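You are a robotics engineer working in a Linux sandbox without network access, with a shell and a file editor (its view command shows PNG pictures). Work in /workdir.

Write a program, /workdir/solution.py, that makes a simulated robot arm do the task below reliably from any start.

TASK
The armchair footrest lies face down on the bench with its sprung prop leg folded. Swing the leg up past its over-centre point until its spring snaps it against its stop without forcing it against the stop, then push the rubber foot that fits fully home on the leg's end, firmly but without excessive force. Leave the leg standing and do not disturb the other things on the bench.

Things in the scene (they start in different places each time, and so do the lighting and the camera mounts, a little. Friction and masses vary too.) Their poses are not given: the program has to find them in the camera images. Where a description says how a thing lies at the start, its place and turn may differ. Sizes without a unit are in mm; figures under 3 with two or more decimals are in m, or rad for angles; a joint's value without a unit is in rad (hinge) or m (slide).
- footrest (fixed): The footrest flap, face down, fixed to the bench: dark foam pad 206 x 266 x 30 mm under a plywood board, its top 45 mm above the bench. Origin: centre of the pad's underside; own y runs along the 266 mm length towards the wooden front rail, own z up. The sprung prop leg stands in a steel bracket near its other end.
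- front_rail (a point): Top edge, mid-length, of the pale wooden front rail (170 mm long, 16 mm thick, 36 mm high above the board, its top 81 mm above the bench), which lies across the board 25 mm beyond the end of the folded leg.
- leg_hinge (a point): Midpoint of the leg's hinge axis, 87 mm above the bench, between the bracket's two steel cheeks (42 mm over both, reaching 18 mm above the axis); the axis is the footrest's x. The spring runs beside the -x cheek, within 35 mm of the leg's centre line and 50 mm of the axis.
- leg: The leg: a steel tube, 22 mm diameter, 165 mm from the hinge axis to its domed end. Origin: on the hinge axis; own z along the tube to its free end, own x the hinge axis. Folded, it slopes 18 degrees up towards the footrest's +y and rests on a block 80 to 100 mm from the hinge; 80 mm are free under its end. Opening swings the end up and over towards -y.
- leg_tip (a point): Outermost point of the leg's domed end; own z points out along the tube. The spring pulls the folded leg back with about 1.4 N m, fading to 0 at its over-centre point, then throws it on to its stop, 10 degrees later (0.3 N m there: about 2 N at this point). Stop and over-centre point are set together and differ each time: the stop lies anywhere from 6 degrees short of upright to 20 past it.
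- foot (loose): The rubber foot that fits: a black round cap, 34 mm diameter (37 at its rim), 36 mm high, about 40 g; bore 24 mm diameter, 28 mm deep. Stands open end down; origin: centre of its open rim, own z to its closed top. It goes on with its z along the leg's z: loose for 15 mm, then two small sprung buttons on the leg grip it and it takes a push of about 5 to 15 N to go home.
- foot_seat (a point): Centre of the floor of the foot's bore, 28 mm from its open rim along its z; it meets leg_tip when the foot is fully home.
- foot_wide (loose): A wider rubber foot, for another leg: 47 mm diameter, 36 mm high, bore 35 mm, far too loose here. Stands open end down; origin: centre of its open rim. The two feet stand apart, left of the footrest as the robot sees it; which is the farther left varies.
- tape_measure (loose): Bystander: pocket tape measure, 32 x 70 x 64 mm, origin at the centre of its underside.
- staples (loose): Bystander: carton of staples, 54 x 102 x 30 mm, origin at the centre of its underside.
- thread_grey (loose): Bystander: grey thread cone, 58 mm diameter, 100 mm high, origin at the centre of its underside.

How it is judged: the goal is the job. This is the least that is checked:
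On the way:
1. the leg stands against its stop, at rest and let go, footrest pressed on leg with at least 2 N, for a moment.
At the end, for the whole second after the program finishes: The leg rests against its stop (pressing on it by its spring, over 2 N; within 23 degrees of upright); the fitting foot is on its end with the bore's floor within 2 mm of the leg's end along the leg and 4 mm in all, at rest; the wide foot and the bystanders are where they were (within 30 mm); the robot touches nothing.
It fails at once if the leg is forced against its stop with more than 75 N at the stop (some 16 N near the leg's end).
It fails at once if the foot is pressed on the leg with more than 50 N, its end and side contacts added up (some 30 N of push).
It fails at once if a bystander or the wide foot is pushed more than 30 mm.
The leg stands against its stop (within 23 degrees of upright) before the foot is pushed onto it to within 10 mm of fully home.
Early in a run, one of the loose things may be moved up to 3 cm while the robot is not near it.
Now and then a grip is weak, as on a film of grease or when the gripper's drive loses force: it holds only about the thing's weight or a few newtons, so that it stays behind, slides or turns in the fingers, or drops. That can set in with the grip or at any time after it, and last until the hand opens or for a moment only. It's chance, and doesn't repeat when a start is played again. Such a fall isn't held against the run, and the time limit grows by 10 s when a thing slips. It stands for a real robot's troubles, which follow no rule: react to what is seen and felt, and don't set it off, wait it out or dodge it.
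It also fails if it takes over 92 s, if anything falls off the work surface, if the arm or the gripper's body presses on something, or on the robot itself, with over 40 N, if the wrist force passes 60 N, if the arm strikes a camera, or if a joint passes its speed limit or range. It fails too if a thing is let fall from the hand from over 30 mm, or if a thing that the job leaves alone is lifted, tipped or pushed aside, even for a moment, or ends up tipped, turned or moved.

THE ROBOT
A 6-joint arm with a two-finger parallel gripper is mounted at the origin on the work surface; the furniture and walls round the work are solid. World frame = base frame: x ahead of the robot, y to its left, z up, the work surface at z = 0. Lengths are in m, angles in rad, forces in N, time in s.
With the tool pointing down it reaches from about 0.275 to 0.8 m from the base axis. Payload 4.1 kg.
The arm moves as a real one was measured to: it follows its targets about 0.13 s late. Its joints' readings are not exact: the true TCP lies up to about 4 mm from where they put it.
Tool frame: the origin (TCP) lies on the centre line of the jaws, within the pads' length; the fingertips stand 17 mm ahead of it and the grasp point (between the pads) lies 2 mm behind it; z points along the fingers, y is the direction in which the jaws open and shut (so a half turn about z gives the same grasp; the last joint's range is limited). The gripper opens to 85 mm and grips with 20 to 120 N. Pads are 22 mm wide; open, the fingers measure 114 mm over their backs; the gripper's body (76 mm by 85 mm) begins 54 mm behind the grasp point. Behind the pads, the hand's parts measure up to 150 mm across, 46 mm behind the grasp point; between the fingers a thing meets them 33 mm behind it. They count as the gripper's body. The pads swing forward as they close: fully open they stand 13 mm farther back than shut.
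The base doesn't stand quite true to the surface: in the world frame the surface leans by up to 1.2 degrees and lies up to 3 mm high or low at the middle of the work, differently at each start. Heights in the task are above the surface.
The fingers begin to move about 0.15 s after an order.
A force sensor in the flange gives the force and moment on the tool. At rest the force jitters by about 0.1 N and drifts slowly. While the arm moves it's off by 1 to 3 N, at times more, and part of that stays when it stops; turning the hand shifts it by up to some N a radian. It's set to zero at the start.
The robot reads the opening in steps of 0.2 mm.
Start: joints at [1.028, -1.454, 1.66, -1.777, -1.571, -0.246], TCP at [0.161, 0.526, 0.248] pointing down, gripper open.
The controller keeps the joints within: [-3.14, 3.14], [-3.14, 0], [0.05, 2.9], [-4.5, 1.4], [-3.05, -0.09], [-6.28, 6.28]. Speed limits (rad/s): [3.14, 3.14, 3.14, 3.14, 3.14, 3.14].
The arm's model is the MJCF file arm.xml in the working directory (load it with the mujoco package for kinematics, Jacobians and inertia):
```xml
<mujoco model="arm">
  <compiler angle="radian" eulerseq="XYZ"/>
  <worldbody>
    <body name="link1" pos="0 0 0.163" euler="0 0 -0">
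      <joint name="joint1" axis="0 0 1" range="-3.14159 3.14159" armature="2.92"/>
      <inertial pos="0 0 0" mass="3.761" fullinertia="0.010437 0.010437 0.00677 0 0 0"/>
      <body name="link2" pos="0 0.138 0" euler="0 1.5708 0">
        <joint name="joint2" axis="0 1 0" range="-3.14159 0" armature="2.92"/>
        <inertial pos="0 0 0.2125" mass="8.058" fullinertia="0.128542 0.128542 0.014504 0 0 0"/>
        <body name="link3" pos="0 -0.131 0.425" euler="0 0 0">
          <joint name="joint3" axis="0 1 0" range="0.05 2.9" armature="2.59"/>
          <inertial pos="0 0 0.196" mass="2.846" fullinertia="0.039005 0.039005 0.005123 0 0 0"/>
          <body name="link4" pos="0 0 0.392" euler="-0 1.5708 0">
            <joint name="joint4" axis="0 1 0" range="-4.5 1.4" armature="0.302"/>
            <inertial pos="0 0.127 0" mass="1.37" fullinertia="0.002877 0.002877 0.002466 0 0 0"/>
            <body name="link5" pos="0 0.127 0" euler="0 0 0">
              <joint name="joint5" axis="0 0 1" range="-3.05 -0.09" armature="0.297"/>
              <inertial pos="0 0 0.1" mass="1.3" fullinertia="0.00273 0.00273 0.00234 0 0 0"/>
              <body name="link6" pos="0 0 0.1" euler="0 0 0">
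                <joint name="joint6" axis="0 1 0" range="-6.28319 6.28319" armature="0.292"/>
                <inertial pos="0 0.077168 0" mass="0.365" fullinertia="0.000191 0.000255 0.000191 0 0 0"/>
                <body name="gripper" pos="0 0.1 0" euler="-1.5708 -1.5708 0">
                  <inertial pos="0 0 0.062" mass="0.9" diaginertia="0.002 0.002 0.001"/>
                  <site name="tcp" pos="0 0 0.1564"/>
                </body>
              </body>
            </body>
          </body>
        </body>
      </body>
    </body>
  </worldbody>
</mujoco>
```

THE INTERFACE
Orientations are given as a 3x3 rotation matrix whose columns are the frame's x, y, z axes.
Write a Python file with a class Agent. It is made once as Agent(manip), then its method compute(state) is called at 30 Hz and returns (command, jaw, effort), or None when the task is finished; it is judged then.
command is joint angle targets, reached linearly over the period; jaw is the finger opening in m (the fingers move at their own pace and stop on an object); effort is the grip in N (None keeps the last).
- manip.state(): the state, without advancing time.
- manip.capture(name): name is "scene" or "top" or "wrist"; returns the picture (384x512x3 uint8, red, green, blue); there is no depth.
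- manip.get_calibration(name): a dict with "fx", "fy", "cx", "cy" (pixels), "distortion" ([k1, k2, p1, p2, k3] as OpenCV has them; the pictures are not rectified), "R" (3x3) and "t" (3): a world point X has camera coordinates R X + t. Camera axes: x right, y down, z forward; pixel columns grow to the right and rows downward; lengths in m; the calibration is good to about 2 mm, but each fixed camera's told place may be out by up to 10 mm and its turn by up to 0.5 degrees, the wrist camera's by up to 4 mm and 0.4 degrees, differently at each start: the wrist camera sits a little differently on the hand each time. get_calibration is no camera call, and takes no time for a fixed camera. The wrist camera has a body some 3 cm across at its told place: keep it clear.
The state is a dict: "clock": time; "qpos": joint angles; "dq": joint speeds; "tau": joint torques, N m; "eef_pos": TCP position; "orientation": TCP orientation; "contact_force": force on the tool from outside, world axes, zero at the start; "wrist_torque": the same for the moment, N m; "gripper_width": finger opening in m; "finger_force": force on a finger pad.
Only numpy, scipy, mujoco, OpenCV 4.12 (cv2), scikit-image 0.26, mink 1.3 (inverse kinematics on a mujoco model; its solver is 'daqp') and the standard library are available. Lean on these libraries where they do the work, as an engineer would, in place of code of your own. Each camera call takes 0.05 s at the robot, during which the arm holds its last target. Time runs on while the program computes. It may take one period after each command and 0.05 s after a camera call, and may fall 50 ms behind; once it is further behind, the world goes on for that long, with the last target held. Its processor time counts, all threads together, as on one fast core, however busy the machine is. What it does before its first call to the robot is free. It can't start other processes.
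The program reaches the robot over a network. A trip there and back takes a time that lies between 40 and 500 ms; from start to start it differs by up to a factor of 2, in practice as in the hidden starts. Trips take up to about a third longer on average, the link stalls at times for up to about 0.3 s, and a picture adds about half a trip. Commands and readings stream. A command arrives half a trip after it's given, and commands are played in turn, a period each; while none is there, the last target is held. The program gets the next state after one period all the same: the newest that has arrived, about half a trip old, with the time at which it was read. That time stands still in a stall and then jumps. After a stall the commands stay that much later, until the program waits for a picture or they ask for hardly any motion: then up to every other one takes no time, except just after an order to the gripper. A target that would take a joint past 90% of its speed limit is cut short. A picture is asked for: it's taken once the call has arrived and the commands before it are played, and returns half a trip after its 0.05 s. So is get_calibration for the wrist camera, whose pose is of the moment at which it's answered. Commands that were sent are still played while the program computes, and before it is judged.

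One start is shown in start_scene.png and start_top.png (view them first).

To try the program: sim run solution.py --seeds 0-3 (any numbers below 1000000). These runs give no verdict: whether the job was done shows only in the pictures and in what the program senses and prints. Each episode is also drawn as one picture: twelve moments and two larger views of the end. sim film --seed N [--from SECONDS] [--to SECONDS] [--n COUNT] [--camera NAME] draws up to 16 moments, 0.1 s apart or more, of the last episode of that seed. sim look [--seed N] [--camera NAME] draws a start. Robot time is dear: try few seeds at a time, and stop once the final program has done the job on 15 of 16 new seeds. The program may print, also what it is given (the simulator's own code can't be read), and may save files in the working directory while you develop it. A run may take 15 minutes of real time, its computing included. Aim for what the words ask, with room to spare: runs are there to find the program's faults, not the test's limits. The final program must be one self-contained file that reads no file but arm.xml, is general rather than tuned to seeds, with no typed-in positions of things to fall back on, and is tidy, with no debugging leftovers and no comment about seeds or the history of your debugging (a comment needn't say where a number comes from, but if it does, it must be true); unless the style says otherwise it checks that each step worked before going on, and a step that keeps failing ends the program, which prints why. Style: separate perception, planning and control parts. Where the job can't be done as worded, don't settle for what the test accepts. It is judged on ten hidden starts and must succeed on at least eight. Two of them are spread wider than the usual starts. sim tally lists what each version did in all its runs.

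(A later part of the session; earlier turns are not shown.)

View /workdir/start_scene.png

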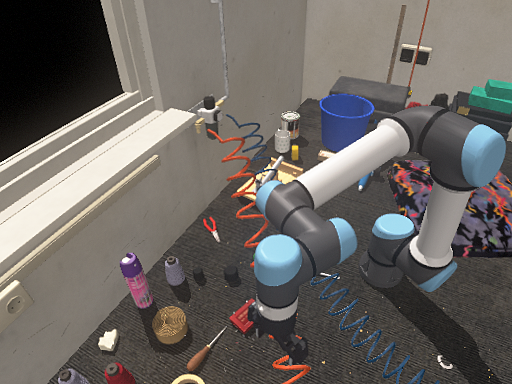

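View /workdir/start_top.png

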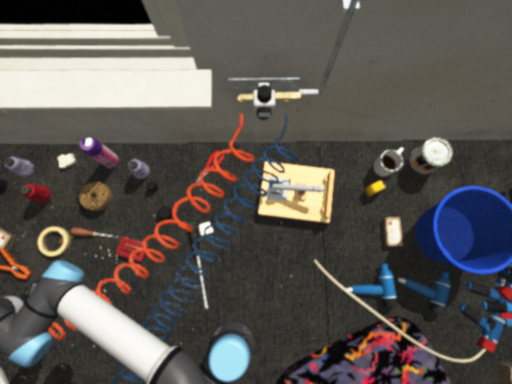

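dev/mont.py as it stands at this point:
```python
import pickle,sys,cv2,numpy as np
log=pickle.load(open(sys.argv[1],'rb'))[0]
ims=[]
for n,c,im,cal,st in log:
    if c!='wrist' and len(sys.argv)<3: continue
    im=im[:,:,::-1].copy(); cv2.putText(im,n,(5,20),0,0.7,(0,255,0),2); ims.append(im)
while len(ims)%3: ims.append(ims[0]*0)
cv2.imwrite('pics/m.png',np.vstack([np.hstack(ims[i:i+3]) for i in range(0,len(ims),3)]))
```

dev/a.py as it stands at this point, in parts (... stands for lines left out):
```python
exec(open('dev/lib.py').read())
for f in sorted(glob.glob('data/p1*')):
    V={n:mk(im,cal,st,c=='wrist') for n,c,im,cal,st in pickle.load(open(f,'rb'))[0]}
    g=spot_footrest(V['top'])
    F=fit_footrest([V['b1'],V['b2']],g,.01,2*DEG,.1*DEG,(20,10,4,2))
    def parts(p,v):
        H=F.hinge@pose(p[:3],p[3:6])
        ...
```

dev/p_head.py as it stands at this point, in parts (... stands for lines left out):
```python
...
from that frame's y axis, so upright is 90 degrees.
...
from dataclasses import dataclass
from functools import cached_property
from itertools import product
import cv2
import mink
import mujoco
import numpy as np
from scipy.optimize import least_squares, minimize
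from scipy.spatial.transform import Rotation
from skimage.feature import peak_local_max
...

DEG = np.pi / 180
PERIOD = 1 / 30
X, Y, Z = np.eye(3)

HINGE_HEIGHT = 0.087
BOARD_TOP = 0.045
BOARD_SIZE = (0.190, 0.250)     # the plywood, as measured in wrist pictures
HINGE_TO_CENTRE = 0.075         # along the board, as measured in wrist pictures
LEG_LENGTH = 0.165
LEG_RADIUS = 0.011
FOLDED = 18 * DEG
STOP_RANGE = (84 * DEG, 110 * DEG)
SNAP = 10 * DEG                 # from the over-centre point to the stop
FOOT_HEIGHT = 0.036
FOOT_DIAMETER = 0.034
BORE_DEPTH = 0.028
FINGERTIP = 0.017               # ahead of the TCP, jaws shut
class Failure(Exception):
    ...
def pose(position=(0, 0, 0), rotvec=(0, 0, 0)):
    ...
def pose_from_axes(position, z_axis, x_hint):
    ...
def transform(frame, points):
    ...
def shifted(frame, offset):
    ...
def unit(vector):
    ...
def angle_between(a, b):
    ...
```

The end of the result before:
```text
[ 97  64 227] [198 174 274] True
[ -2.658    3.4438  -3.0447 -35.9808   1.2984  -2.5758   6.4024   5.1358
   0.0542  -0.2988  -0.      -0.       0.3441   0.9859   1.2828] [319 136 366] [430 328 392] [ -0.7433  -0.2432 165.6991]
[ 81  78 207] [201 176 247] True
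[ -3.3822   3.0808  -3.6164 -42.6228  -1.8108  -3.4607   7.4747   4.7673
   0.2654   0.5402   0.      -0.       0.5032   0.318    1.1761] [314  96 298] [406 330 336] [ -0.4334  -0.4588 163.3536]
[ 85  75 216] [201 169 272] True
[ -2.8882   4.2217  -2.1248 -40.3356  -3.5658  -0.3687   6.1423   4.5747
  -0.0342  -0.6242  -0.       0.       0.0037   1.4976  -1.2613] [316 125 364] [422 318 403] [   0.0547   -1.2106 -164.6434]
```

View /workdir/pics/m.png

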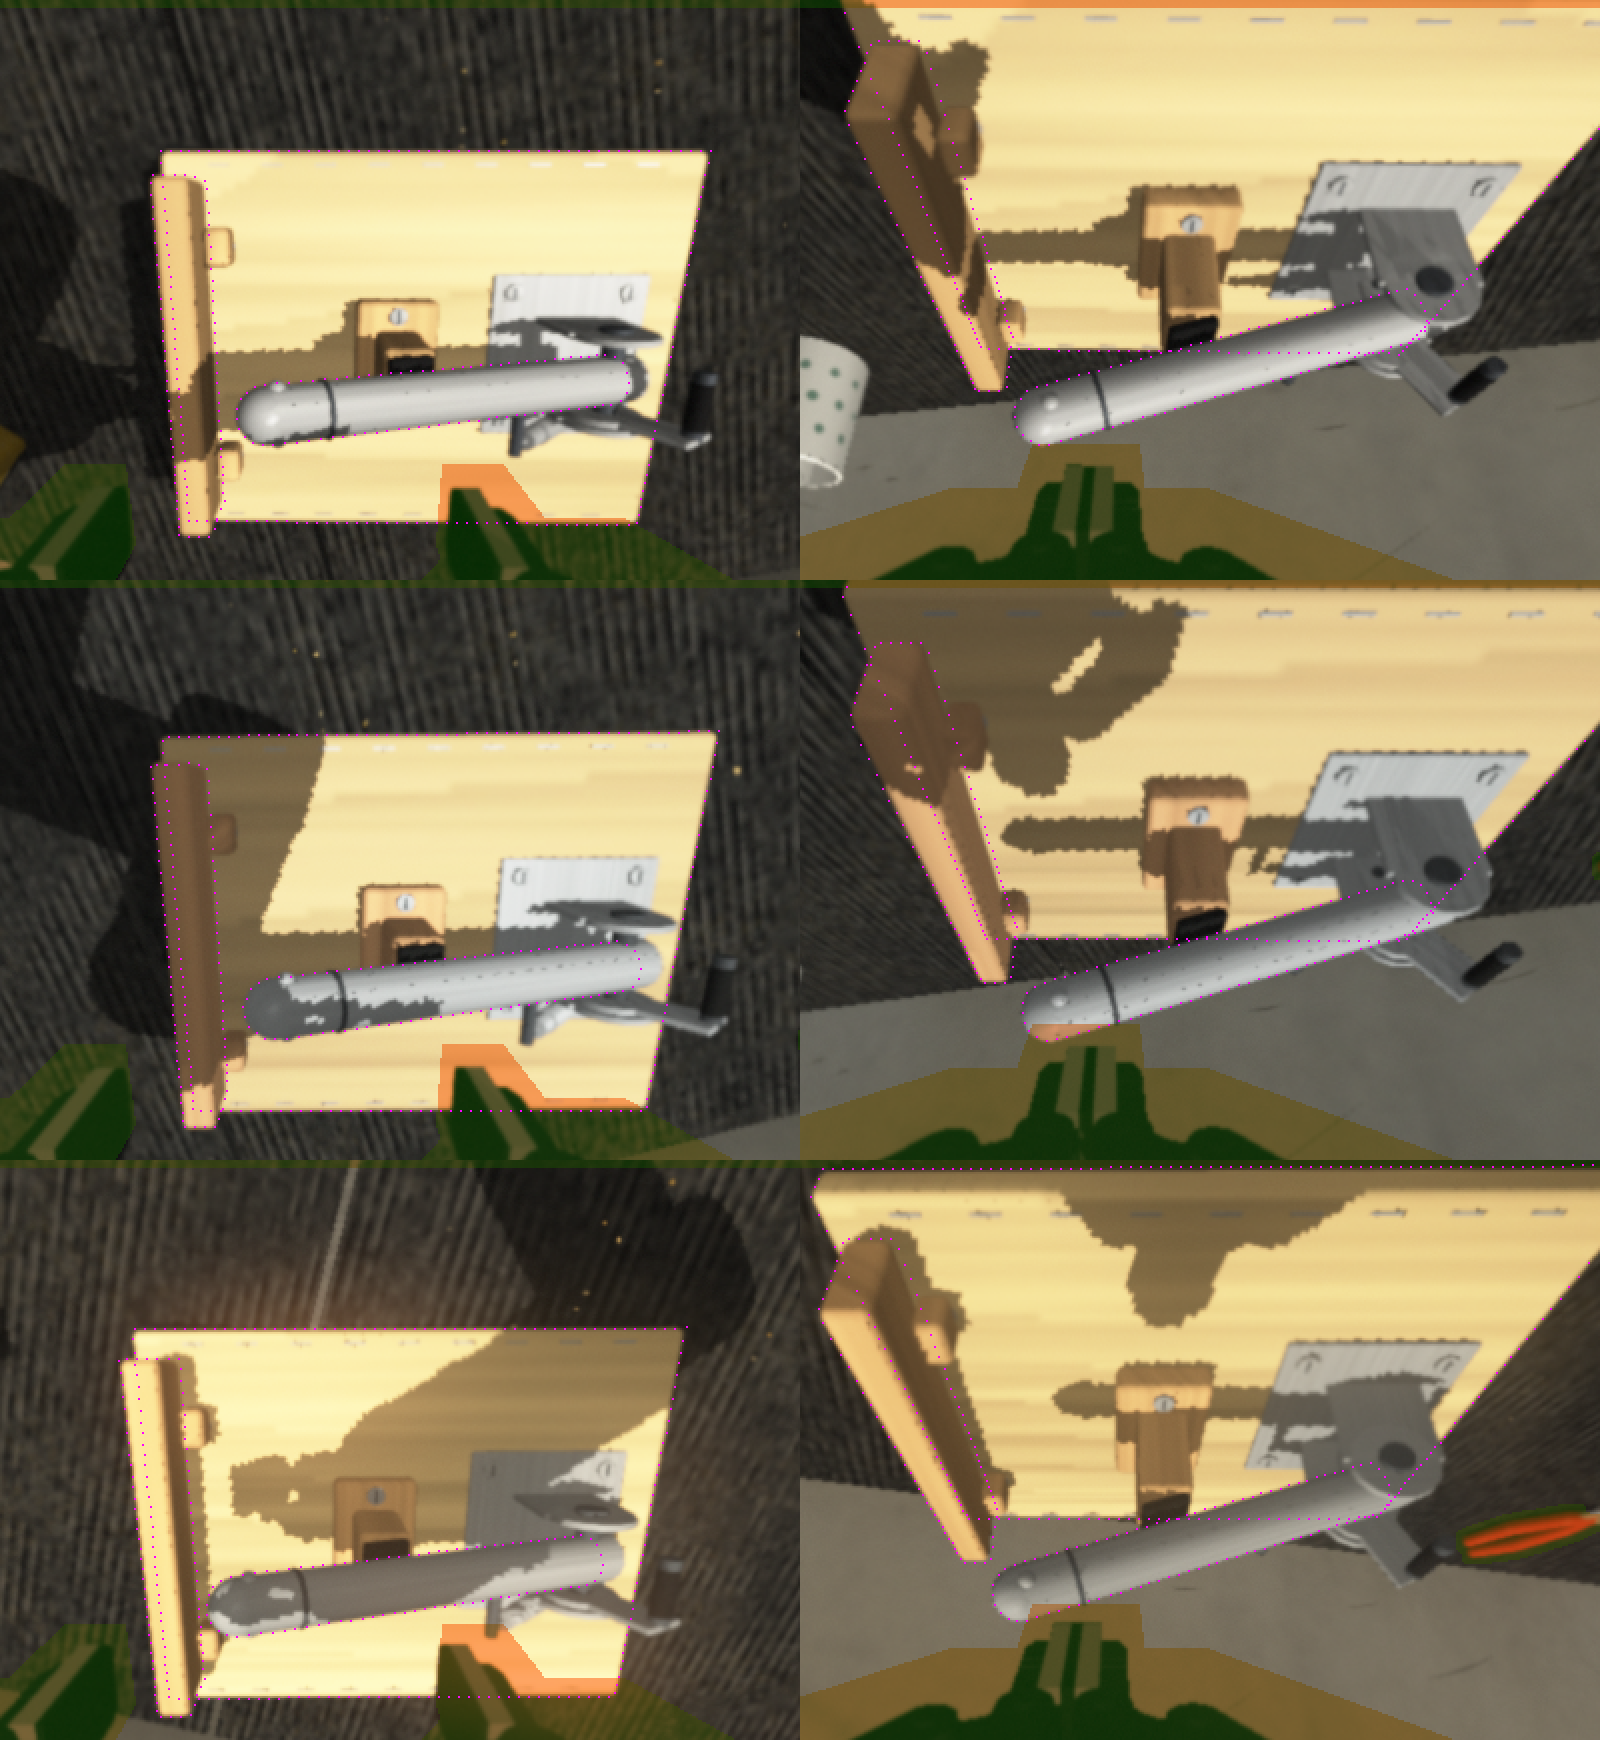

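```bash
cd /workdir; sed -i 's/BOARD_SIZE = (0.190, 0.250)/BOARD_SIZE = (0.196, 0.255)/' dev/p_head.py
cat > dev/p_perc2.py <<'E'
@dataclass
class Foot:
    frame: np.ndarray
    fits: bool
    score: float

    @property
    def middle(self):
        return transform(self.frame, Z * FOOT_HEIGHT / 2)


def identify_foot(views, place):
    """The foot that stands at about this place, or None."""
    fits = [(*fit_loose_foot(views, shape, pose(place)), shape) for shape in (FOOT, WIDE_FOOT)]
    score, frame, shape = max(fits, key=lambda fit: fit[0])
    if score < 0.2 or foot_contrast(views, shape, frame) < 0.35:
        return None
    return Foot(frame, shape is FOOT, score)


def fit_held_foot(views, guess):
    """The foot's pose in the tool frame; None if no foot is seen there."""
    def moved(p):
        middle = transform(guess, Z * FOOT_HEIGHT / 2)
        return pose(middle + p[:3], Y * p[3]) @ pose(-middle) @ guess

    p, agreeing, in_sight = fit_outlines(views, lambda p, view: [(FOOT, view.tool @ moved(p), rubber_edge)],
                                         np.array([0.003, 0.002, 0.003, 2 * DEG]), (10, 5, 2.5))
    return moved(p) if agreeing[0] > 0.4 * in_sight[0] else None


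E
cat > dev/p_plan.py <<'E'
# -------------------------------------------------------------------------------- planning

PUSH_RADIUS = 0.135             # where the shut fingers bear on the leg
GRASP_HEIGHT = 0.025            # of the TCP above the foot's rim
GRASP_OPENING = 0.056
MID_REACH = 0.54


def looking_down(position, camera_side=-X):
    return pose_from_axes(position, -Z, camera_side)


def footrest_viewpoints(footrest):
    """Tool poses above the folded leg; the later ones are spares."""
    hinge = footrest.hinge
    return [looking_down(transform(hinge, (0, along, height)) + across * footrest.near, footrest.near)
            for along, across, height in ((0.06, 0, 0.16), (0.14, 0.03, 0.11), (0.10, 0.07, 0.15),
                                          (0.17, 0, 0.17))]


def pushing_pose(footrest, angle, tilt):
    """The tool pose in which the shut fingers, slanting in from the side, hold the leg at angle."""
    leg = Footrest(footrest.hinge, angle).leg
    up = footrest.hinge[:3, 2]
    tool = pose_from_axes((0, 0, 0), -np.cos(tilt) * up - np.sin(tilt) * footrest.near, footrest.near)
    normal = unit(np.cross(leg[:3, 2], tool[:3, 2]))
    normal *= -np.sign(normal @ leg[:3, 1])
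    finger = np.abs(normal @ tool[:3, :2]) @ (0.011, 0.008)
    contact = transform(leg, Z * PUSH_RADIUS) - normal * (LEG_RADIUS + finger)
    return shifted(tool, contact - tool[:3, 2] * (FINGERTIP - 0.013))


def choose_push_tilt(footrest, elbow_angle):
    """The flattest slant of the fingers that doesn't fold the elbow too far."""
    for tilt in (45 * DEG, 38 * DEG):
        ends = [pushing_pose(footrest, angle, tilt) @ pose(-0.05 * Z) for angle in (FOLDED, 100 * DEG)]
        if max(map(elbow_angle, ends)) < 2.62:
            return tilt
    return 32 * DEG


def search_viewpoints(footrest):
    """Tool poses that sweep the bench to the left of the footrest."""
    first = max(footrest.hinge[1, 3] + 0.25, 0.18)
    return [looking_down((MID_REACH, first + step, 0.2)) for step in (0, 0.13, 0.24)]


def hand_volume(opening):
    """Points in the tool frame that fill the open hand and its camera, with a margin."""
    reach = opening / 2
    fingers = box((-0.016, 0, 0.016), reach + np.array([0.004, 0.014, 0.026]), (0.008, -0.01, -0.03))
    linkage = box((-0.028, 0, 0.028), (0.04, 0.06, 0.082), (-0.042, -0.06))
    camera = box((0.06, 0.095), (0.0, 0.03), (-0.105,))
    half = np.vstack([fingers, linkage, camera])
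    return np.vstack([half, half * (1, -1, 1)])


def crowding(views, tool, opening):
    """How many points of the hand fall where no view shows bare mat behind them."""
    points = transform(tool, hand_volume(opening))
    seen, free = np.zeros((2, len(points)), bool)
    for view in views:
        pixels = view.project(points)
        visible = sample(view.hidden, pixels, 1) == 0
        seen |= visible
        free |= visible & (sample(view.clutter, pixels, 1) == 0)
    return np.sum(seen & ~free) + 0.2 * np.sum(~seen)


def choose_grasp(views, foot):
    """The grasp from above that keeps the hand clearest of the foot's neighbours."""
    turns = np.arange(-90, 91, 15) * DEG
    grasps = [looking_down(transform(foot.frame, Z * GRASP_HEIGHT), (-np.cos(t), -np.sin(t), 0) * np.ones(3))
              for t in turns]
    costs = np.array([crowding(views, grasp, GRASP_OPENING) for grasp in grasps])
    costs = np.convolve(np.pad(costs, 1, mode="edge"), (0.25, 1, 0.25), "valid")
    return grasps[np.argmin(costs + 2 * np.abs(turns))]


def fitting_pose(footrest, held, depth):
    """The tool pose that puts the held foot's rim this far down the leg."""
    axis = footrest.leg[:3, 2]
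    foot = pose_from_axes(footrest.tip - depth * axis, axis, footrest.near)
    return foot @ np.linalg.inv(held)


E
cat > dev/p_ctrl.py <<'E'
# --------------------------------------------------------------------------------- control

class Arm:
    """Motion and sensing. Whatever takes time is a generator that yields once a period."""

    JOINT_LIMITS = np.array([[-3.14, -3.14, 0.05, -4.5, -3.05, -6.28], [3.14, 0, 2.9, 1.4, -0.09, 6.28]])
    JOINT_SPEED = 2.3

    def __init__(self, manip):
        self.kinematics = mink.Configuration(mujoco.MjModel.from_xml_path("arm.xml"))
        self.tool_task = mink.FrameTask("tcp", "site", position_cost=1.0, orientation_cost=0.3)
        self.manip = manip
        self.state = manip.state()
        self.joints, self.target = np.array(self.state["qpos"]), self.tool
        self.opening, self.effort = 0.085, 40.0
        self.force_zero = np.zeros(3)
        self.wrist_calibration = manip.get_calibration("wrist")
        self.hand_eye = np.linalg.inv(self.tool) @ self.camera_pose(self.wrist_calibration)

    @staticmethod
    def camera_pose(calibration):
        world = pose(calibration["t"])
        world[:3, :3] = calibration["R"]
        return np.linalg.inv(world)

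    @property
    def tool(self):
        measured = pose(self.state["eef_pos"])
        measured[:3, :3] = self.state["orientation"]
        return measured

    @property
    def force(self):
        return self.state["contact_force"] - self.force_zero

    @property
    def width(self):
        return self.state["gripper_width"]

    def solve(self, tool, joints, steps=2):
        self.kinematics.update(joints)
        self.tool_task.set_target(mink.SE3.from_matrix(tool))
        for _ in range(steps):
            step = mink.solve_ik(self.kinematics, [self.tool_task], 1.0, "daqp", damping=1e-6)
            self.kinematics.integrate_inplace(step, 1.0)
        return self.kinematics.q.copy()

    def elbow_angle(self, tool):
        return self.solve(tool, self.joints, steps=8)[2]

    def step_to(self, tool):
        self.joints, self.target = self.solve(tool, self.joints), tool
        yield

    def wait(self, seconds):
        for _ in range(round(seconds / PERIOD)):
            yield

    def settle(self):
        """Wait until the arm has caught up with its target."""
        for _ in range(25):
            if np.abs(self.state["qpos"] - self.joints).max() < 1e-3:
                break
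            yield

    def tare(self):
        yield from self.settle()
        readings = []
        for _ in range(4):
            yield
            readings.append(self.state["contact_force"])
        self.force_zero = np.mean(readings, axis=0)

    def follow(self, path, seconds, stop=None):
        """Run smoothly along path(0..1); returns False if stop() ended the motion early."""
        knots, joints = np.linspace(0, 1, 13), [self.joints]
        for knot in knots[1:]:
            joints.append(self.solve(path(knot), joints[-1]))
        if np.any(joints < self.JOINT_LIMITS[0]) or np.any(joints > self.JOINT_LIMITS[1]) \
                or np.linalg.norm(self.tool_task.compute_error(self.kinematics)[:3]) > 0.003:
            raise Failure("a pose is out of the arm's reach")
        fastest = np.abs(np.diff(joints, axis=0)).max() / knots[1]
        periods = int(np.ceil(max(seconds, np.pi / 2 * fastest / self.JOINT_SPEED) / PERIOD))
        for period in range(1, periods + 1):
            yield from self.step_to(path(0.5 - 0.5 * np.cos(np.pi * period / periods)))
            if stop is not None and stop():
                return False
        return True

    def move(self, goal, speed=0.3, via=None, stop=None):
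        """Go to goal at a mean speed, in a straight line or in a curve drawn towards via."""
        start = self.target
        a, c = start[:3, 3], goal[:3, 3]
        b = (a + c) / 2 if via is None else via
        turn = Rotation.from_matrix(goal[:3, :3] @ start[:3, :3].T).as_rotvec()
        start_turn = shifted(start, -a)
        length = np.linalg.norm(b - a) + np.linalg.norm(c - b)
        seconds = max(length / speed, 1.6 * np.sqrt(length), np.sqrt(np.linalg.norm(turn)), 0.15)
        return (yield from self.follow(
            lambda s: pose((1 - s) ** 2 * a + 2 * s * (1 - s) * b + s ** 2 * c, s * turn) @ start_turn,
            seconds, stop))

    def move_guarded(self, goal, speed, limit):
        """Move, but turn back if the force passes limit; returns whether goal was reached."""
        yield from self.tare()
        start = self.target
        reached = yield from self.move(goal, speed, stop=lambda: np.linalg.norm(self.force) > limit)
        if not reached:
            yield from self.move(start)
        return reached

    def jaws(self, opening, effort=40.0):
        """Order the jaws and wait until they stand still."""
        self.opening, self.effort = opening, effort
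        yield from self.wait(0.35)
        widths = []
        while len(widths) < 5 or (np.ptp(widths[-5:]) > 0.0003 and len(widths) < 45):
            widths.append(self.width)
            yield

    def look(self):
        yield from self.settle()
        picture = self.manip.capture("wrist")
        self.state = self.manip.state()
        return View(picture, self.wrist_calibration, self.tool @ self.hand_eye, self.tool, self.width)

    def look_from(self, tool, speed=0.3, via=None):
        yield from self.move(tool, speed, via)
        return (yield from self.look())

    def look_fixed(self, name):
        calibration = self.manip.get_calibration(name)
        return View(self.manip.capture(name), calibration, self.camera_pose(calibration))


E
cat > dev/p_task.py <<'E'
# ------------------------------------------------------------------------------------ task

class Agent:
    def __init__(self, manip):
        self.arm = Arm(manip)
        self.footrest = None
        self.steps = self.run()

    def compute(self, state):
        self.arm.state = state
        try:
            next(self.steps)
        except StopIteration:
            return None
        return self.arm.joints, self.arm.opening, self.arm.effort

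    def report(self, message):
        print(f"{self.arm.state['clock']:5.1f} s  {message}")

    def run(self):
        try:
            yield from self.locate_footrest()
            yield from self.stand_leg_up()
            yield from self.fit_foot()
        except Failure as failure:
            self.report(f"giving up: {failure}")

    def locate_footrest(self):
        arm = self.arm
        guess = spot_footrest(arm.look_fixed("top"))
        if guess is None:
            raise Failure("the overhead camera doesn't show the footrest")
        views = []
        for viewpoint in footrest_viewpoints(guess):
            views.append((yield from arm.look_from(viewpoint, speed=0.4)))
            if len(views) > 1:
                self.footrest = fit_footrest(views, guess, 0.01, 2 * DEG, 0.3 * DEG, (20, 10, 4, 2))
                if self.footrest is not None:
                    return
        raise Failure("the footrest doesn't fit the wrist pictures")

    def stand_leg_up(self):
        arm, footrest = self.arm, self.footrest
        tilt = choose_push_tilt(footrest, arm.elbow_angle)

        def swing(start, end, seconds, stop=None):
            return arm.follow(lambda s: pushing_pose(footrest, start + s * (end - start), tilt), seconds, stop)

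        under = pushing_pose(footrest, FOLDED - 4 * DEG, tilt)
        beside = under @ pose(-0.05 * Z)
        arm.opening = 0.0
        yield from arm.move(beside, via=beside[:3, 3] + 0.05 * Z)
        if not (yield from arm.move_guarded(under, 0.07, 8)):
            raise Failure("blocked under the leg")
        pushed = 68 * DEG
        yield from swing(FOLDED - 4 * DEG, pushed, 2.2)
        offset = None
        while pushed < 106 * DEG:
            view = yield from arm.look()
            seen = measure_leg_angle(view, footrest, pushed - 6 * DEG, pushed + 20 * DEG)
            self.report(f"pushed {pushed / DEG:.1f} seen {(seen or 0) / DEG:.1f}")
            if seen is None:
                raise Failure("leg not seen")
            if offset is None:
                offset = seen - pushed
            if seen - pushed - offset > 2.5 * DEG:
                break
            yield from swing(pushed, pushed + 5 * DEG, 0.35)
            pushed += 5 * DEG
        self.footrest = Footrest(footrest.hinge, seen)
        yield from arm.move(shifted(arm.target @ pose(-0.06 * Z), 0.03 * Z))

    def fit_foot(self):
        arm = self.arm
        arm.opening = 0.085
        views, foot = [], None
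        for viewpoint in search_viewpoints(self.footrest):
            via = None if views else self.footrest.tip + 0.13 * self.footrest.near + (0, 0.15, 0.1)
            views.append((yield from arm.look_from(viewpoint, via=via)))
            if len(views) > 1:
                feet = [identify_foot(views, place) for place in rubber_patches(views)]
                feet = [foot for foot in feet if foot is not None]
                self.report(str([(f.fits, round(f.score, 2), f.frame[:3, 3].round(3)) for f in feet]))
                foot = max((f for f in feet if f.fits), key=lambda f: f.score, default=None)
                if foot is not None:
                    break
        if foot is None:
            raise Failure("no foot")
        views.append((yield from arm.look_from(looking_down(foot.frame[:3, 3] + (-0.02, 0, 0.125)))))
        foot = identify_foot(views, foot.frame[:3, 3] * (1, 1, 0))
        self.report(f"{foot.fits} {foot.frame[:3, 3]}")
        grasp = choose_grasp(views, foot)
        arm.opening = GRASP_OPENING
        yield from arm.look_from(shifted(grasp, 0.05 * Z))
        yield from arm.move_guarded(shifted(grasp, 0.006 * Z), 0.06, 8)
        yield from arm.look()
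        yield from arm.jaws(0.0)
        self.report(f"width {arm.width} {arm.state['finger_force']}")
        held = np.linalg.inv(arm.target) @ pose_from_axes(foot.frame[:3, 3], Z, grasp[:3, 0])
        yield from arm.look_from(shifted(grasp, 0.11 * Z))
        hover = fitting_pose(self.footrest, held, -0.03)
        near = self.footrest.near
        views = [(yield from arm.look_from(shifted(hover, 0.07 * near), via=np.append((hover[:2, 3] + grasp[:2, 3]) / 2, 0.33)))]
        views.append((yield from arm.look_from(shifted(hover, 0.04 * near - 0.05 * Y))))
        views.append((yield from arm.look_from(shifted(hover, -0.03 * near + 0.04 * Z))))
        views.append((yield from arm.look_from(hover)))
E
cat > dev/wrap.py <<'E'


# ---- dev wrapper
import pickle, time, traceback, os
_Agent = Agent
class _Rec:
    def __init__(s, m): s.m=m; s.log=[]
    def state(s): return s.m.state()
    def get_calibration(s,n):
        c=s.m.get_calibration(n); s.__dict__.setdefault('cal',{})[n]=c; return c
    def capture(s,n):
        im=s.m.capture(n); s.log.append([n,im,s.m.state()]); return im
class Agent(_Agent):
    def __init__(s,m):
        s.rec=_Rec(m); s.tr=[]; s.msgs=[]; super().__init__(s.rec)
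    def report(s,m):
        s.msgs.append((s.arm.state['clock'],m)); super().report(m)
    def compute(s,st):
        try: r=super().compute(st)
        except Exception: print(traceback.format_exc()); r=None
        s.tr.append((st,s.arm.target,s.arm.force_zero,s.arm.opening))
        if r is None or (st['clock']>88 and len(s.tr)%30==0):
            if not hasattr(s,'fn'): s.fn='data/r_%d_%d.pkl'%(time.time()*10,os.getpid()); print(s.fn)
            pickle.dump(dict(log=s.rec.log,cal=s.rec.cal,tr=s.tr,he=s.arm.hand_eye,msgs=s.msgs,F=s.footrest and (s.footrest.hinge,s.footrest.angle)),open(s.fn,'wb'))
        return r
E
cat > dev/build.sh <<'E'
cd /workdir; cat dev/p_head.py dev/p_perc.py dev/p_perc2.py dev/p_plan.py dev/p_ctrl.py dev/p_task.py > solution.py; cat solution.py dev/wrap.py > dev/run.py
E
cat > dev/lib.py <<'E'
import pickle,glob,time,sys
exec(open('/workdir/solution.py').read())
np.set_printoptions(precision=4,suppress=True,linewidth=160)
def load(f):
    d=pickle.load(open(f,'rb'));V=[]
    for n,im,st in d['log']:
        tool=pose(st['eef_pos']);tool[:3,:3]=st['orientation']
        v=View(im,d['cal'][n],tool@d['he'],tool,st['gripper_width']) if n=='wrist' else View(im,d['cal'][n],Arm.camera_pose(d['cal'][n]))
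        v.t=st['clock'];v.name=n;V.append(v)
    d['V']=V;return d
def draw(v,parts=(),hid=False,k=1):
    im=v.rgb[...,::-1].astype(np.uint8).copy()
    if hid: im[v.hidden>0,1]=im[v.hidden>0,1]//2+40
    if k!=1: im=cv2.resize(im,None,fx=k,fy=k,interpolation=cv2.INTER_CUBIC)
    for s,f in parts:
        for p in (v.outline(s,f,4)[1]+.5)*k:
            if 0<=p[0]<511*k and 0<=p[1]<383*k: cv2.circle(im,(int(p[0]),int(p[1])),int(k>2),(255,0,255),-1)
    cv2.putText(im,'%.1f'%v.t,(5,20),0,0.7,(0,255,0),2)
    return im
def mont(ims,n=4,s=1,fn='pics/m.png'):
    ims=[cv2.resize(i,None,fx=s,fy=s,interpolation=cv2.INTER_AREA) for i in ims]
    while len(ims)%n: ims.append(ims[0]*0)
    cv2.imwrite(fn,np.vstack([np.hstack(ims[i:i+n]) for i in range(0,len(ims),n)]))
E
cat > dev/mont.py <<'E'
exec(open('dev/lib.py').read())
d=load(sys.argv[1]);t0=float(sys.argv[2]) if len(sys.argv)>2 else 0;t1=float(sys.argv[3]) if len(sys.argv)>3 else 999
mont([draw(v) for v in d['V'] if t0<=v.t<=t1],4,.8)
E
sh dev/build.sh; sim run dev/run.py --seeds 0-1
```

```text
seed 0: ran (15.64 s, 0.18 s of it while the program computed)
  peaks (forces smoothed over 0.04 s; joint_speed as a share of its limit): {'wrist_N': 39.0, 'joint_speed': 0.71}
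  printed:
     10.0 s  pushed 68.0 seen 70.4
     11.3 s  pushed 73.0 seen 75.4
     12.1 s  pushed 78.0 seen 80.8
     12.8 s  pushed 83.0 seen 85.8
     13.6 s  pushed 88.0 seen 90.8
     14.3 s  pushed 93.0 seen 0.0
     14.3 s  giving up: leg not seen
    data/r_17992183355_1549.pkl
seed 1: ran (28.44 s, 0.27 s of it while the program computed)
  peaks (forces smoothed over 0.04 s; joint_speed as a share of its limit): {'wrist_N': 51.58, 'joint_speed': 0.71}
  printed:
     10.3 s  pushed 68.0 seen 68.4
     11.1 s  pushed 73.0 seen 73.8
     11.9 s  pushed 78.0 seen 79.2
     12.7 s  pushed 83.0 seen 92.6
     16.6 s  [(False, np.float64(1.07), array([ 0.486,  0.208, -0.01 ])), (True, np.float64(0.47), array([ 0.462,  0.261, -0.008]))]
     17.9 s  False [ 0.4862881   0.20881514 -0.00891026]
     20.8 s  width 0.046248 39.20630682259798
    data/r_17992183723_1548.pkl
seed 0 drawn, picture: /workdir/pics/film_7_0.png
seed 1 drawn, picture: /workdir/pics/film_7_1.png
2 run
```

```bash
cd /workdir; cat > dev/force.py <<'E'
exec(open('dev/lib.py').read())
d=pickle.load(open(sys.argv[1],'rb'));t0,t1=map(float,sys.argv[2:4]);k=int(sys.argv[4]) if len(sys.argv)>4 else 3
H=d['F'][0] if len(sys.argv)<6 else Footrest(*d['F']).leg;Hi=np.linalg.inv(H)
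np.set_printoptions(precision=1)
for st,T,z,o in d['tr'][::k]:
    if t0<=st['clock']<=t1: print('%.2f'%st['clock'],transform(Hi,T[:3,3])*1e3,transform(Hi,st['eef_pos'])*1e3,(st['contact_force']-z)@H[:3,:3],'%.1f %.0f'%(st['gripper_width']*1e3,st['finger_force']))
E
python3 dev/force.py data/r_17992183723_1548.pkl 6.5 13.5 4; python3 dev/mont.py data/r_17992183723_1548.pkl; cp pics/m.png pics/z.png; python3 dev/mont.py data/r_17992183355_1549.pkl
```

View /workdir/pics/z.png

View /workdir/pics/m.png

```text
6.54 [ 46.2 135.   46.6] [ 54.2 135.   54.5] [ 0.1 -0.3  0. ] 0.0 0
6.67 [ 36.7 135.   37. ] [ 51.5 135.1  51.9] [0.5 0.3 0.5] 0.0 0
6.81 [ 27.1 135.   27.4] [ 44.7 135.2  45.1] [-0.8 -0.5 -0.4] 0.0 0
6.94 [ 20.6 135.   20.9] [ 35.4 135.1  35.8] [-0.5 -0.4  0.7] 0.0 0
7.08 [ 19.  135.   19.4] [ 26.6 135.   26.8] [0.  0.3 0.2] 0.0 0
7.21 [ 19.  134.8  21. ] [ 20.9 135.   21.2] [ 0.2  0.6 -0.4] 0.0 0
7.34 [ 19.  134.3  24.8] [ 19.3 134.9  19.9] [0.1 0.1 0.1] 0.0 0
7.47 [ 19.  133.2  30.6] [ 19.1 134.7  21.7] [0.3 0.2 0. ] 0.0 0
7.61 [ 19.  131.5  38. ] [ 19.  134.1  25.7] [-0.3 -0.  -1.1] 0.0 0
7.74 [ 18.9 128.9  46.8] [ 19.5 132.9  30.7] [-0.4  4.8 -9.5] -0.0 4
7.88 [ 18.6 125.2  56.5] [ 19.5 130.9  37.9] [ -0.1   1.9 -11.6] -0.0 4
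8.01 [ 18.2 120.5  66.6] [ 19.4 128.   46.6] [  2.2  -0.8 -11.6] 0.0 5
8.14 [ 17.6 114.7  76.6] [ 19.2 124.2  56. ] [  4.7  -2.5 -12.1] 0.0 6
8.28 [ 16.8 108.2  86.1] [ 19.  119.3  65.7] [ 10.7  -2.7 -13.3] 0.0 7
8.41 [ 15.9 101.1  94.7] [ 18.7 113.6  75.4] [ 14.   -3.4 -13.8] 0.0 8
8.54 [ 14.8  93.8 102.2] [ 18.1 107.2  84.6] [ 19.8  -3.2 -14.6] 0.0 9
8.68 [ 13.7  86.9 108.4] [ 17.5 100.2  92.8] [ 26.4  -3.  -15.7] 0.0 11
8.81 [ 12.7  80.7 113.2] [16.8 93.2 99.6] [ 33.4  -4.  -16.4] 0.0 14
8.94 [ 11.9  75.8 116.7] [ 16.3  86.5 105. ] [ 43.8  -5.5 -19.9] 0.0 18
9.07 [ 11.3  72.4 118.8] [ 15.3  80.9 110. ] [ 37.   -0.5 -13.1] 0.0 15
9.21 [ 11.   71.  119.8] [ 12.7  76.  115.9] [ 8.2  2.3 -3.6] -0.0 4
9.34 [ 11.   70.9 119.8] [ 11.9  72.8 118.2] [ 7.2  2.3 -3.5] -0.0 3
9.47 [ 11.   70.9 119.8] [ 11.6  71.5 119.1] [ 6.3  3.  -3.5] -0.0 3
9.61 [ 11.   70.9 119.8] [ 11.6  71.2 119.2] [ 6.3  2.7 -3.2] -0.0 3
9.74 [ 11.   70.9 119.8] [ 11.6  71.2 119.2] [ 6.2  2.9 -2.8] -0.0 3
9.88 [ 11.   70.9 119.8] [ 11.6  71.2 119.2] [ 6.2  2.7 -3.1] -0.0 3
10.01 [ 11.   70.9 119.8] [ 11.6  71.2 119.2] [ 6.3  2.8 -3.2] -0.0 3
10.32 [ 10.9  70.1 120.3] [ 11.6  71.2 119.2] [ 6.3  2.8 -3.1] -0.0 3
10.46 [ 10.   64.9 123.2] [ 11.6  71.2 119.3] [ 6.2  2.8 -3.1] -0.0 3
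10.59 [  9.2  60.5 125.4] [ 11.3  69.4 120.3] [ 5.1  3.3 -3.5] -0.0 3
10.72 [  9.2  60.3 125.6] [ 10.3  64.5 123.1] [ 3.1  2.7 -2.5] -0.0 2
10.86 [  9.2  60.3 125.6] [  9.6  61.2 124.9] [ 2.1  1.4 -1.7] -0.0 2
11.18 [  8.9  58.4 126.5] [  9.5  60.5 125.3] [ 2.1  2.  -2.3] -0.0 1
11.31 [  7.8  52.4 129.1] [  9.5  60.3 125.4] [ 2.5  2.1 -2.3] -0.0 2
11.44 [  7.3  49.  130.4] [  9.   57.4 126.7] [ 2.9  3.2 -2.3] -0.0 1
11.57 [  7.3  49.  130.4] [  7.9  52.1 129.1] [ 1.1  1.4 -1.6] -0.0 1
11.71 [  7.2  48.7 130.5] [  7.4  49.5 130.2] [ 1.1  1.8 -1.5] -0.0 1
12.03 [  6.4  43.9 132.2] [  7.4  49.1 130.4] [ 0.9  2.  -1.3] -0.0 1
12.17 [  5.5  37.9 134. ] [  7.2  47.8 130.8] [ 0.6  1.6 -1.8] -0.0 1
12.30 [  5.3  36.9 134.3] [  6.3  42.9 132.5] [-0.3  1.   0.8] -0.0 0
12.43 [  5.3  36.9 134.3] [  5.5  38.2 133.9] [0.2 0.7 0.9] 0.0 0
12.75 [ 10.   36.9 142.2] [  5.3  36.9 134.3] [-0.  -0.   0.8] 0.0 0
12.88 [ 26.9  37.  170.5] [  6.   36.9 135.2] [-1.3  0.3 -0.8] 0.0 0
13.02 [ 43.7  37.1 198.8] [ 13.9  36.9 148.2] [-0.1  0.8 -0.9] 0.0 0
13.15 [ 48.4  36.7 206.8] [ 29.4  37.4 174.7] [-0.3 -0.7  1.2] 0.0 0
13.28 [ 50.2  28.8 209.2] [ 43.2  37.6 198.6] [-0.9 -0.6  1.4] 0.0 0
13.42 [ 53.3  10.8 214. ] [ 48.1  35.5 206.2] [-0.   1.2 -0.1] 2.5 0
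```

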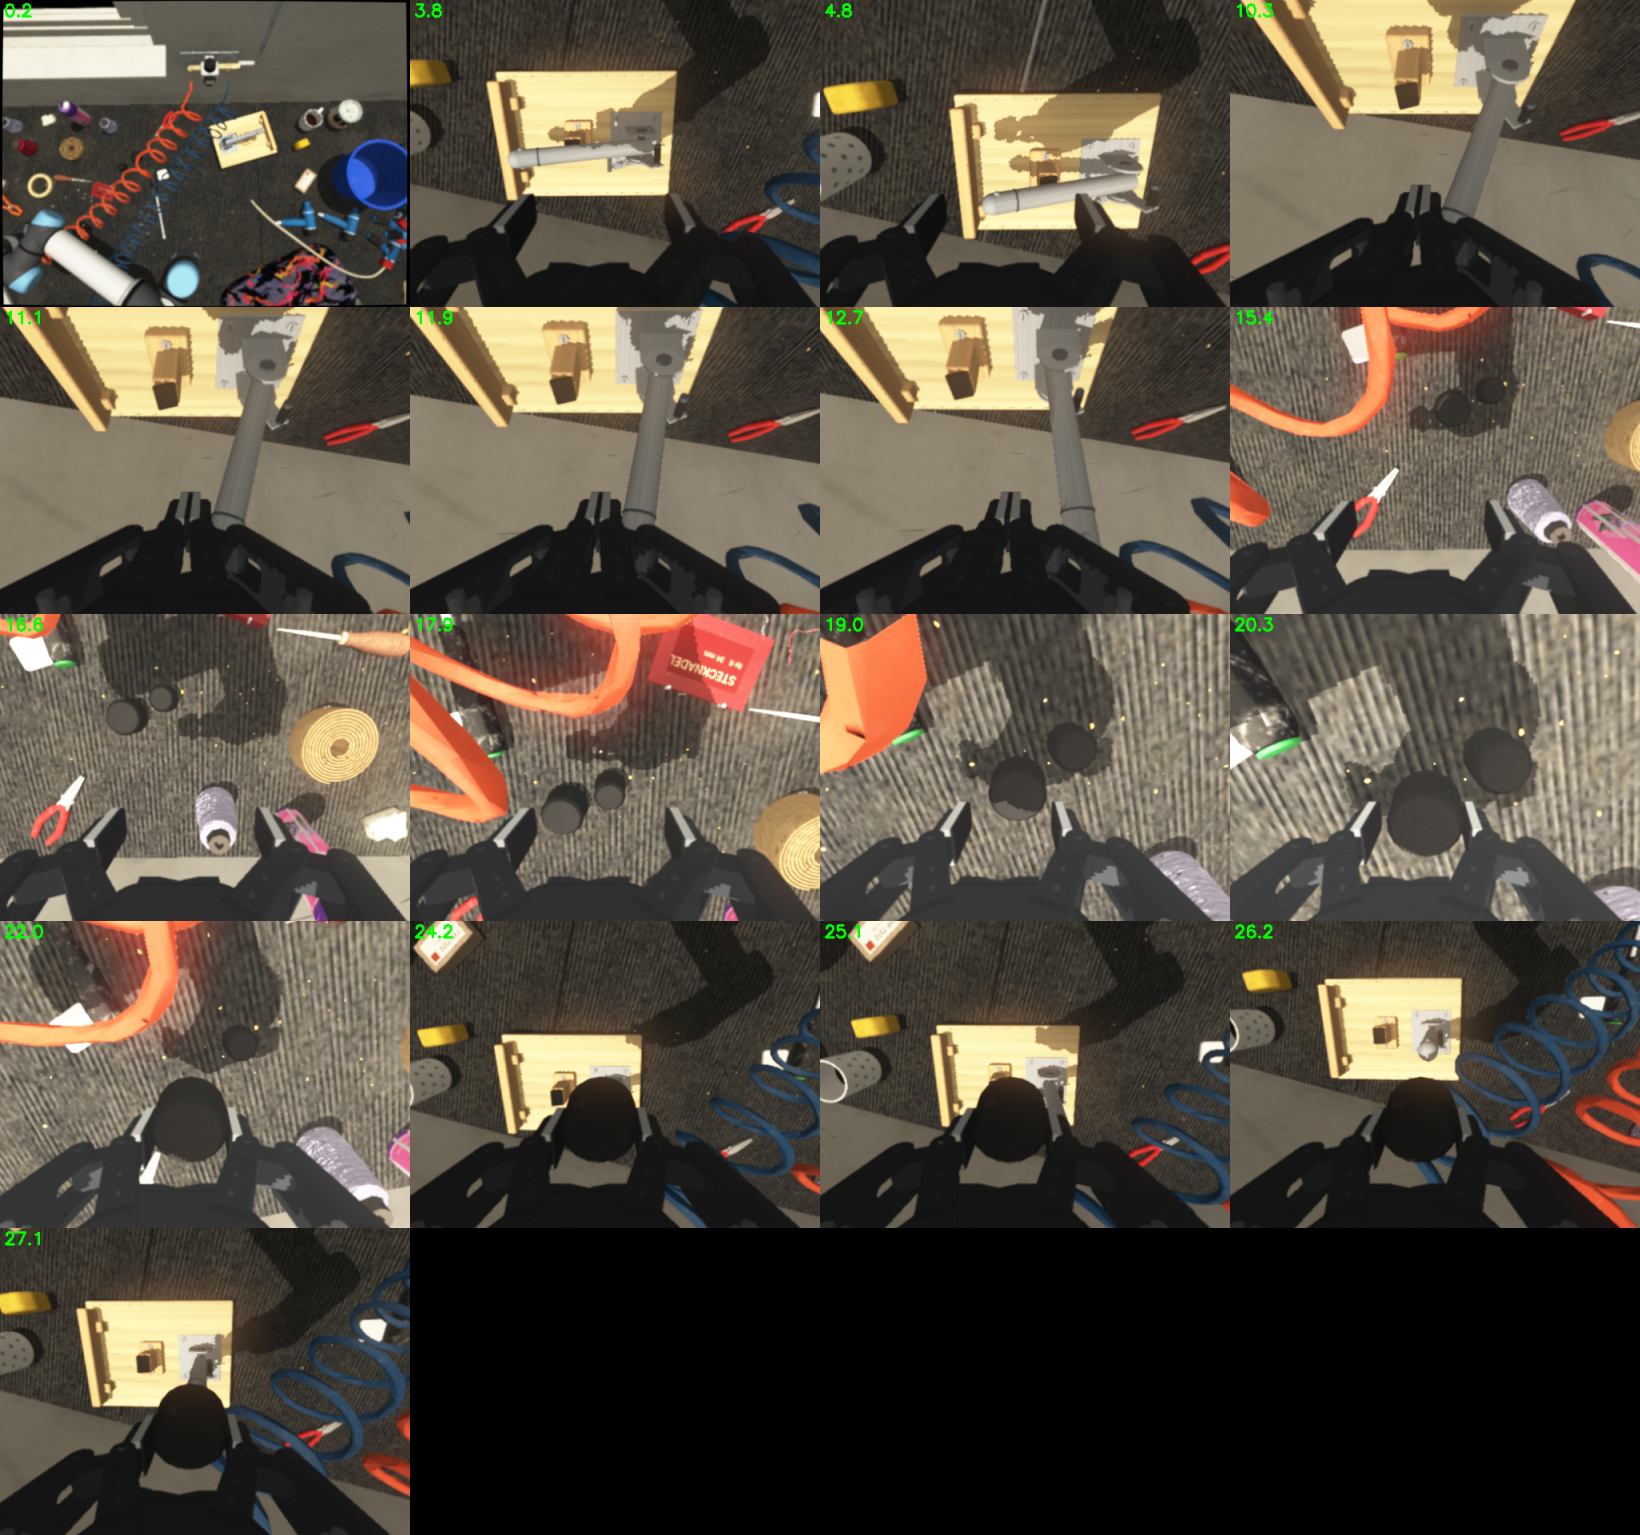

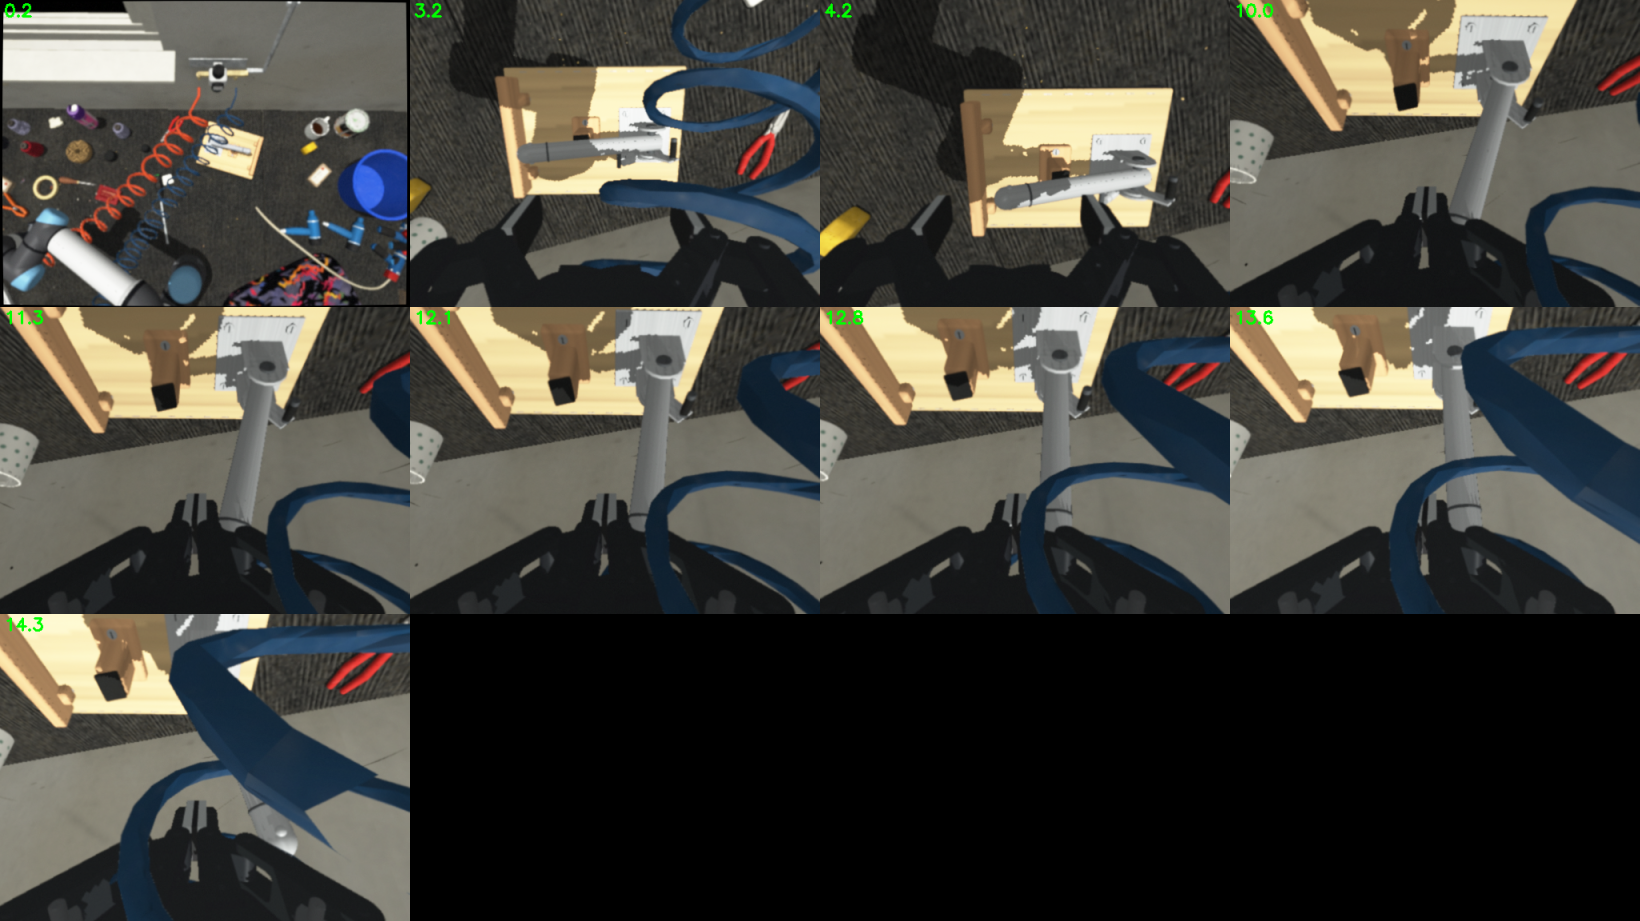

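```bash
cd /workdir; cat > dev/a.py <<'E'
exec(open('dev/lib.py').read())
d=load('data/r_17992183723_1548.pkl');V=[v for v in d['V'] if 15<v.t<21]
out=[]
for s,p in((FOOT,(.462,.261,0)),(WIDE_FOOT,(.486,.208,0))):
  for sc in(1,.95,.9):
    sh=s*(sc,sc,1)
    for vs in (V[:3],V):
        a,f=fit_loose_foot(vs,sh,pose(p));print(sc,a,f[:3,3])
    if sc==.95: out.append((sh,f))
mont([np.clip(draw(v,out,k=4)[450:1250,600:1500]*2.5,0,255).astype(np.uint8) for v in V[2:]]+[np.clip(draw(d['V'][-4],k=4)[650:1450,500:1400]*2.,0,255).astype(np.uint8)],2,.8)
E
python3 dev/a.py
```

View /workdir/pics/m.png

```text
1 0.4999171874068634 [ 0.4621  0.261  -0.009 ]
1 0.6347241144036079 [ 0.4622  0.2627 -0.0094]
0.95 0.5128872339960601 [ 0.4627  0.2609 -0.005 ]
0.95 0.6315891050403377 [ 0.4616  0.2622 -0.0079]
0.9 0.5165648746910776 [ 0.4623  0.2611 -0.003 ]
0.9 0.6137373881460979 [ 0.4612  0.2617 -0.0049]
1 1.1296473279129726 [ 0.4866  0.2087 -0.0095]
1 1.2953393535630624 [ 0.4875  0.2091 -0.0117]
0.95 1.1190895416065476 [ 0.4861  0.209  -0.0071]
0.95 1.258078647185338 [ 0.487   0.2092 -0.0087]
0.9 1.083133011341353 [ 0.4856  0.2094 -0.0054]
0.9 1.2021160507624187 [ 0.486   0.2097 -0.0068]
```

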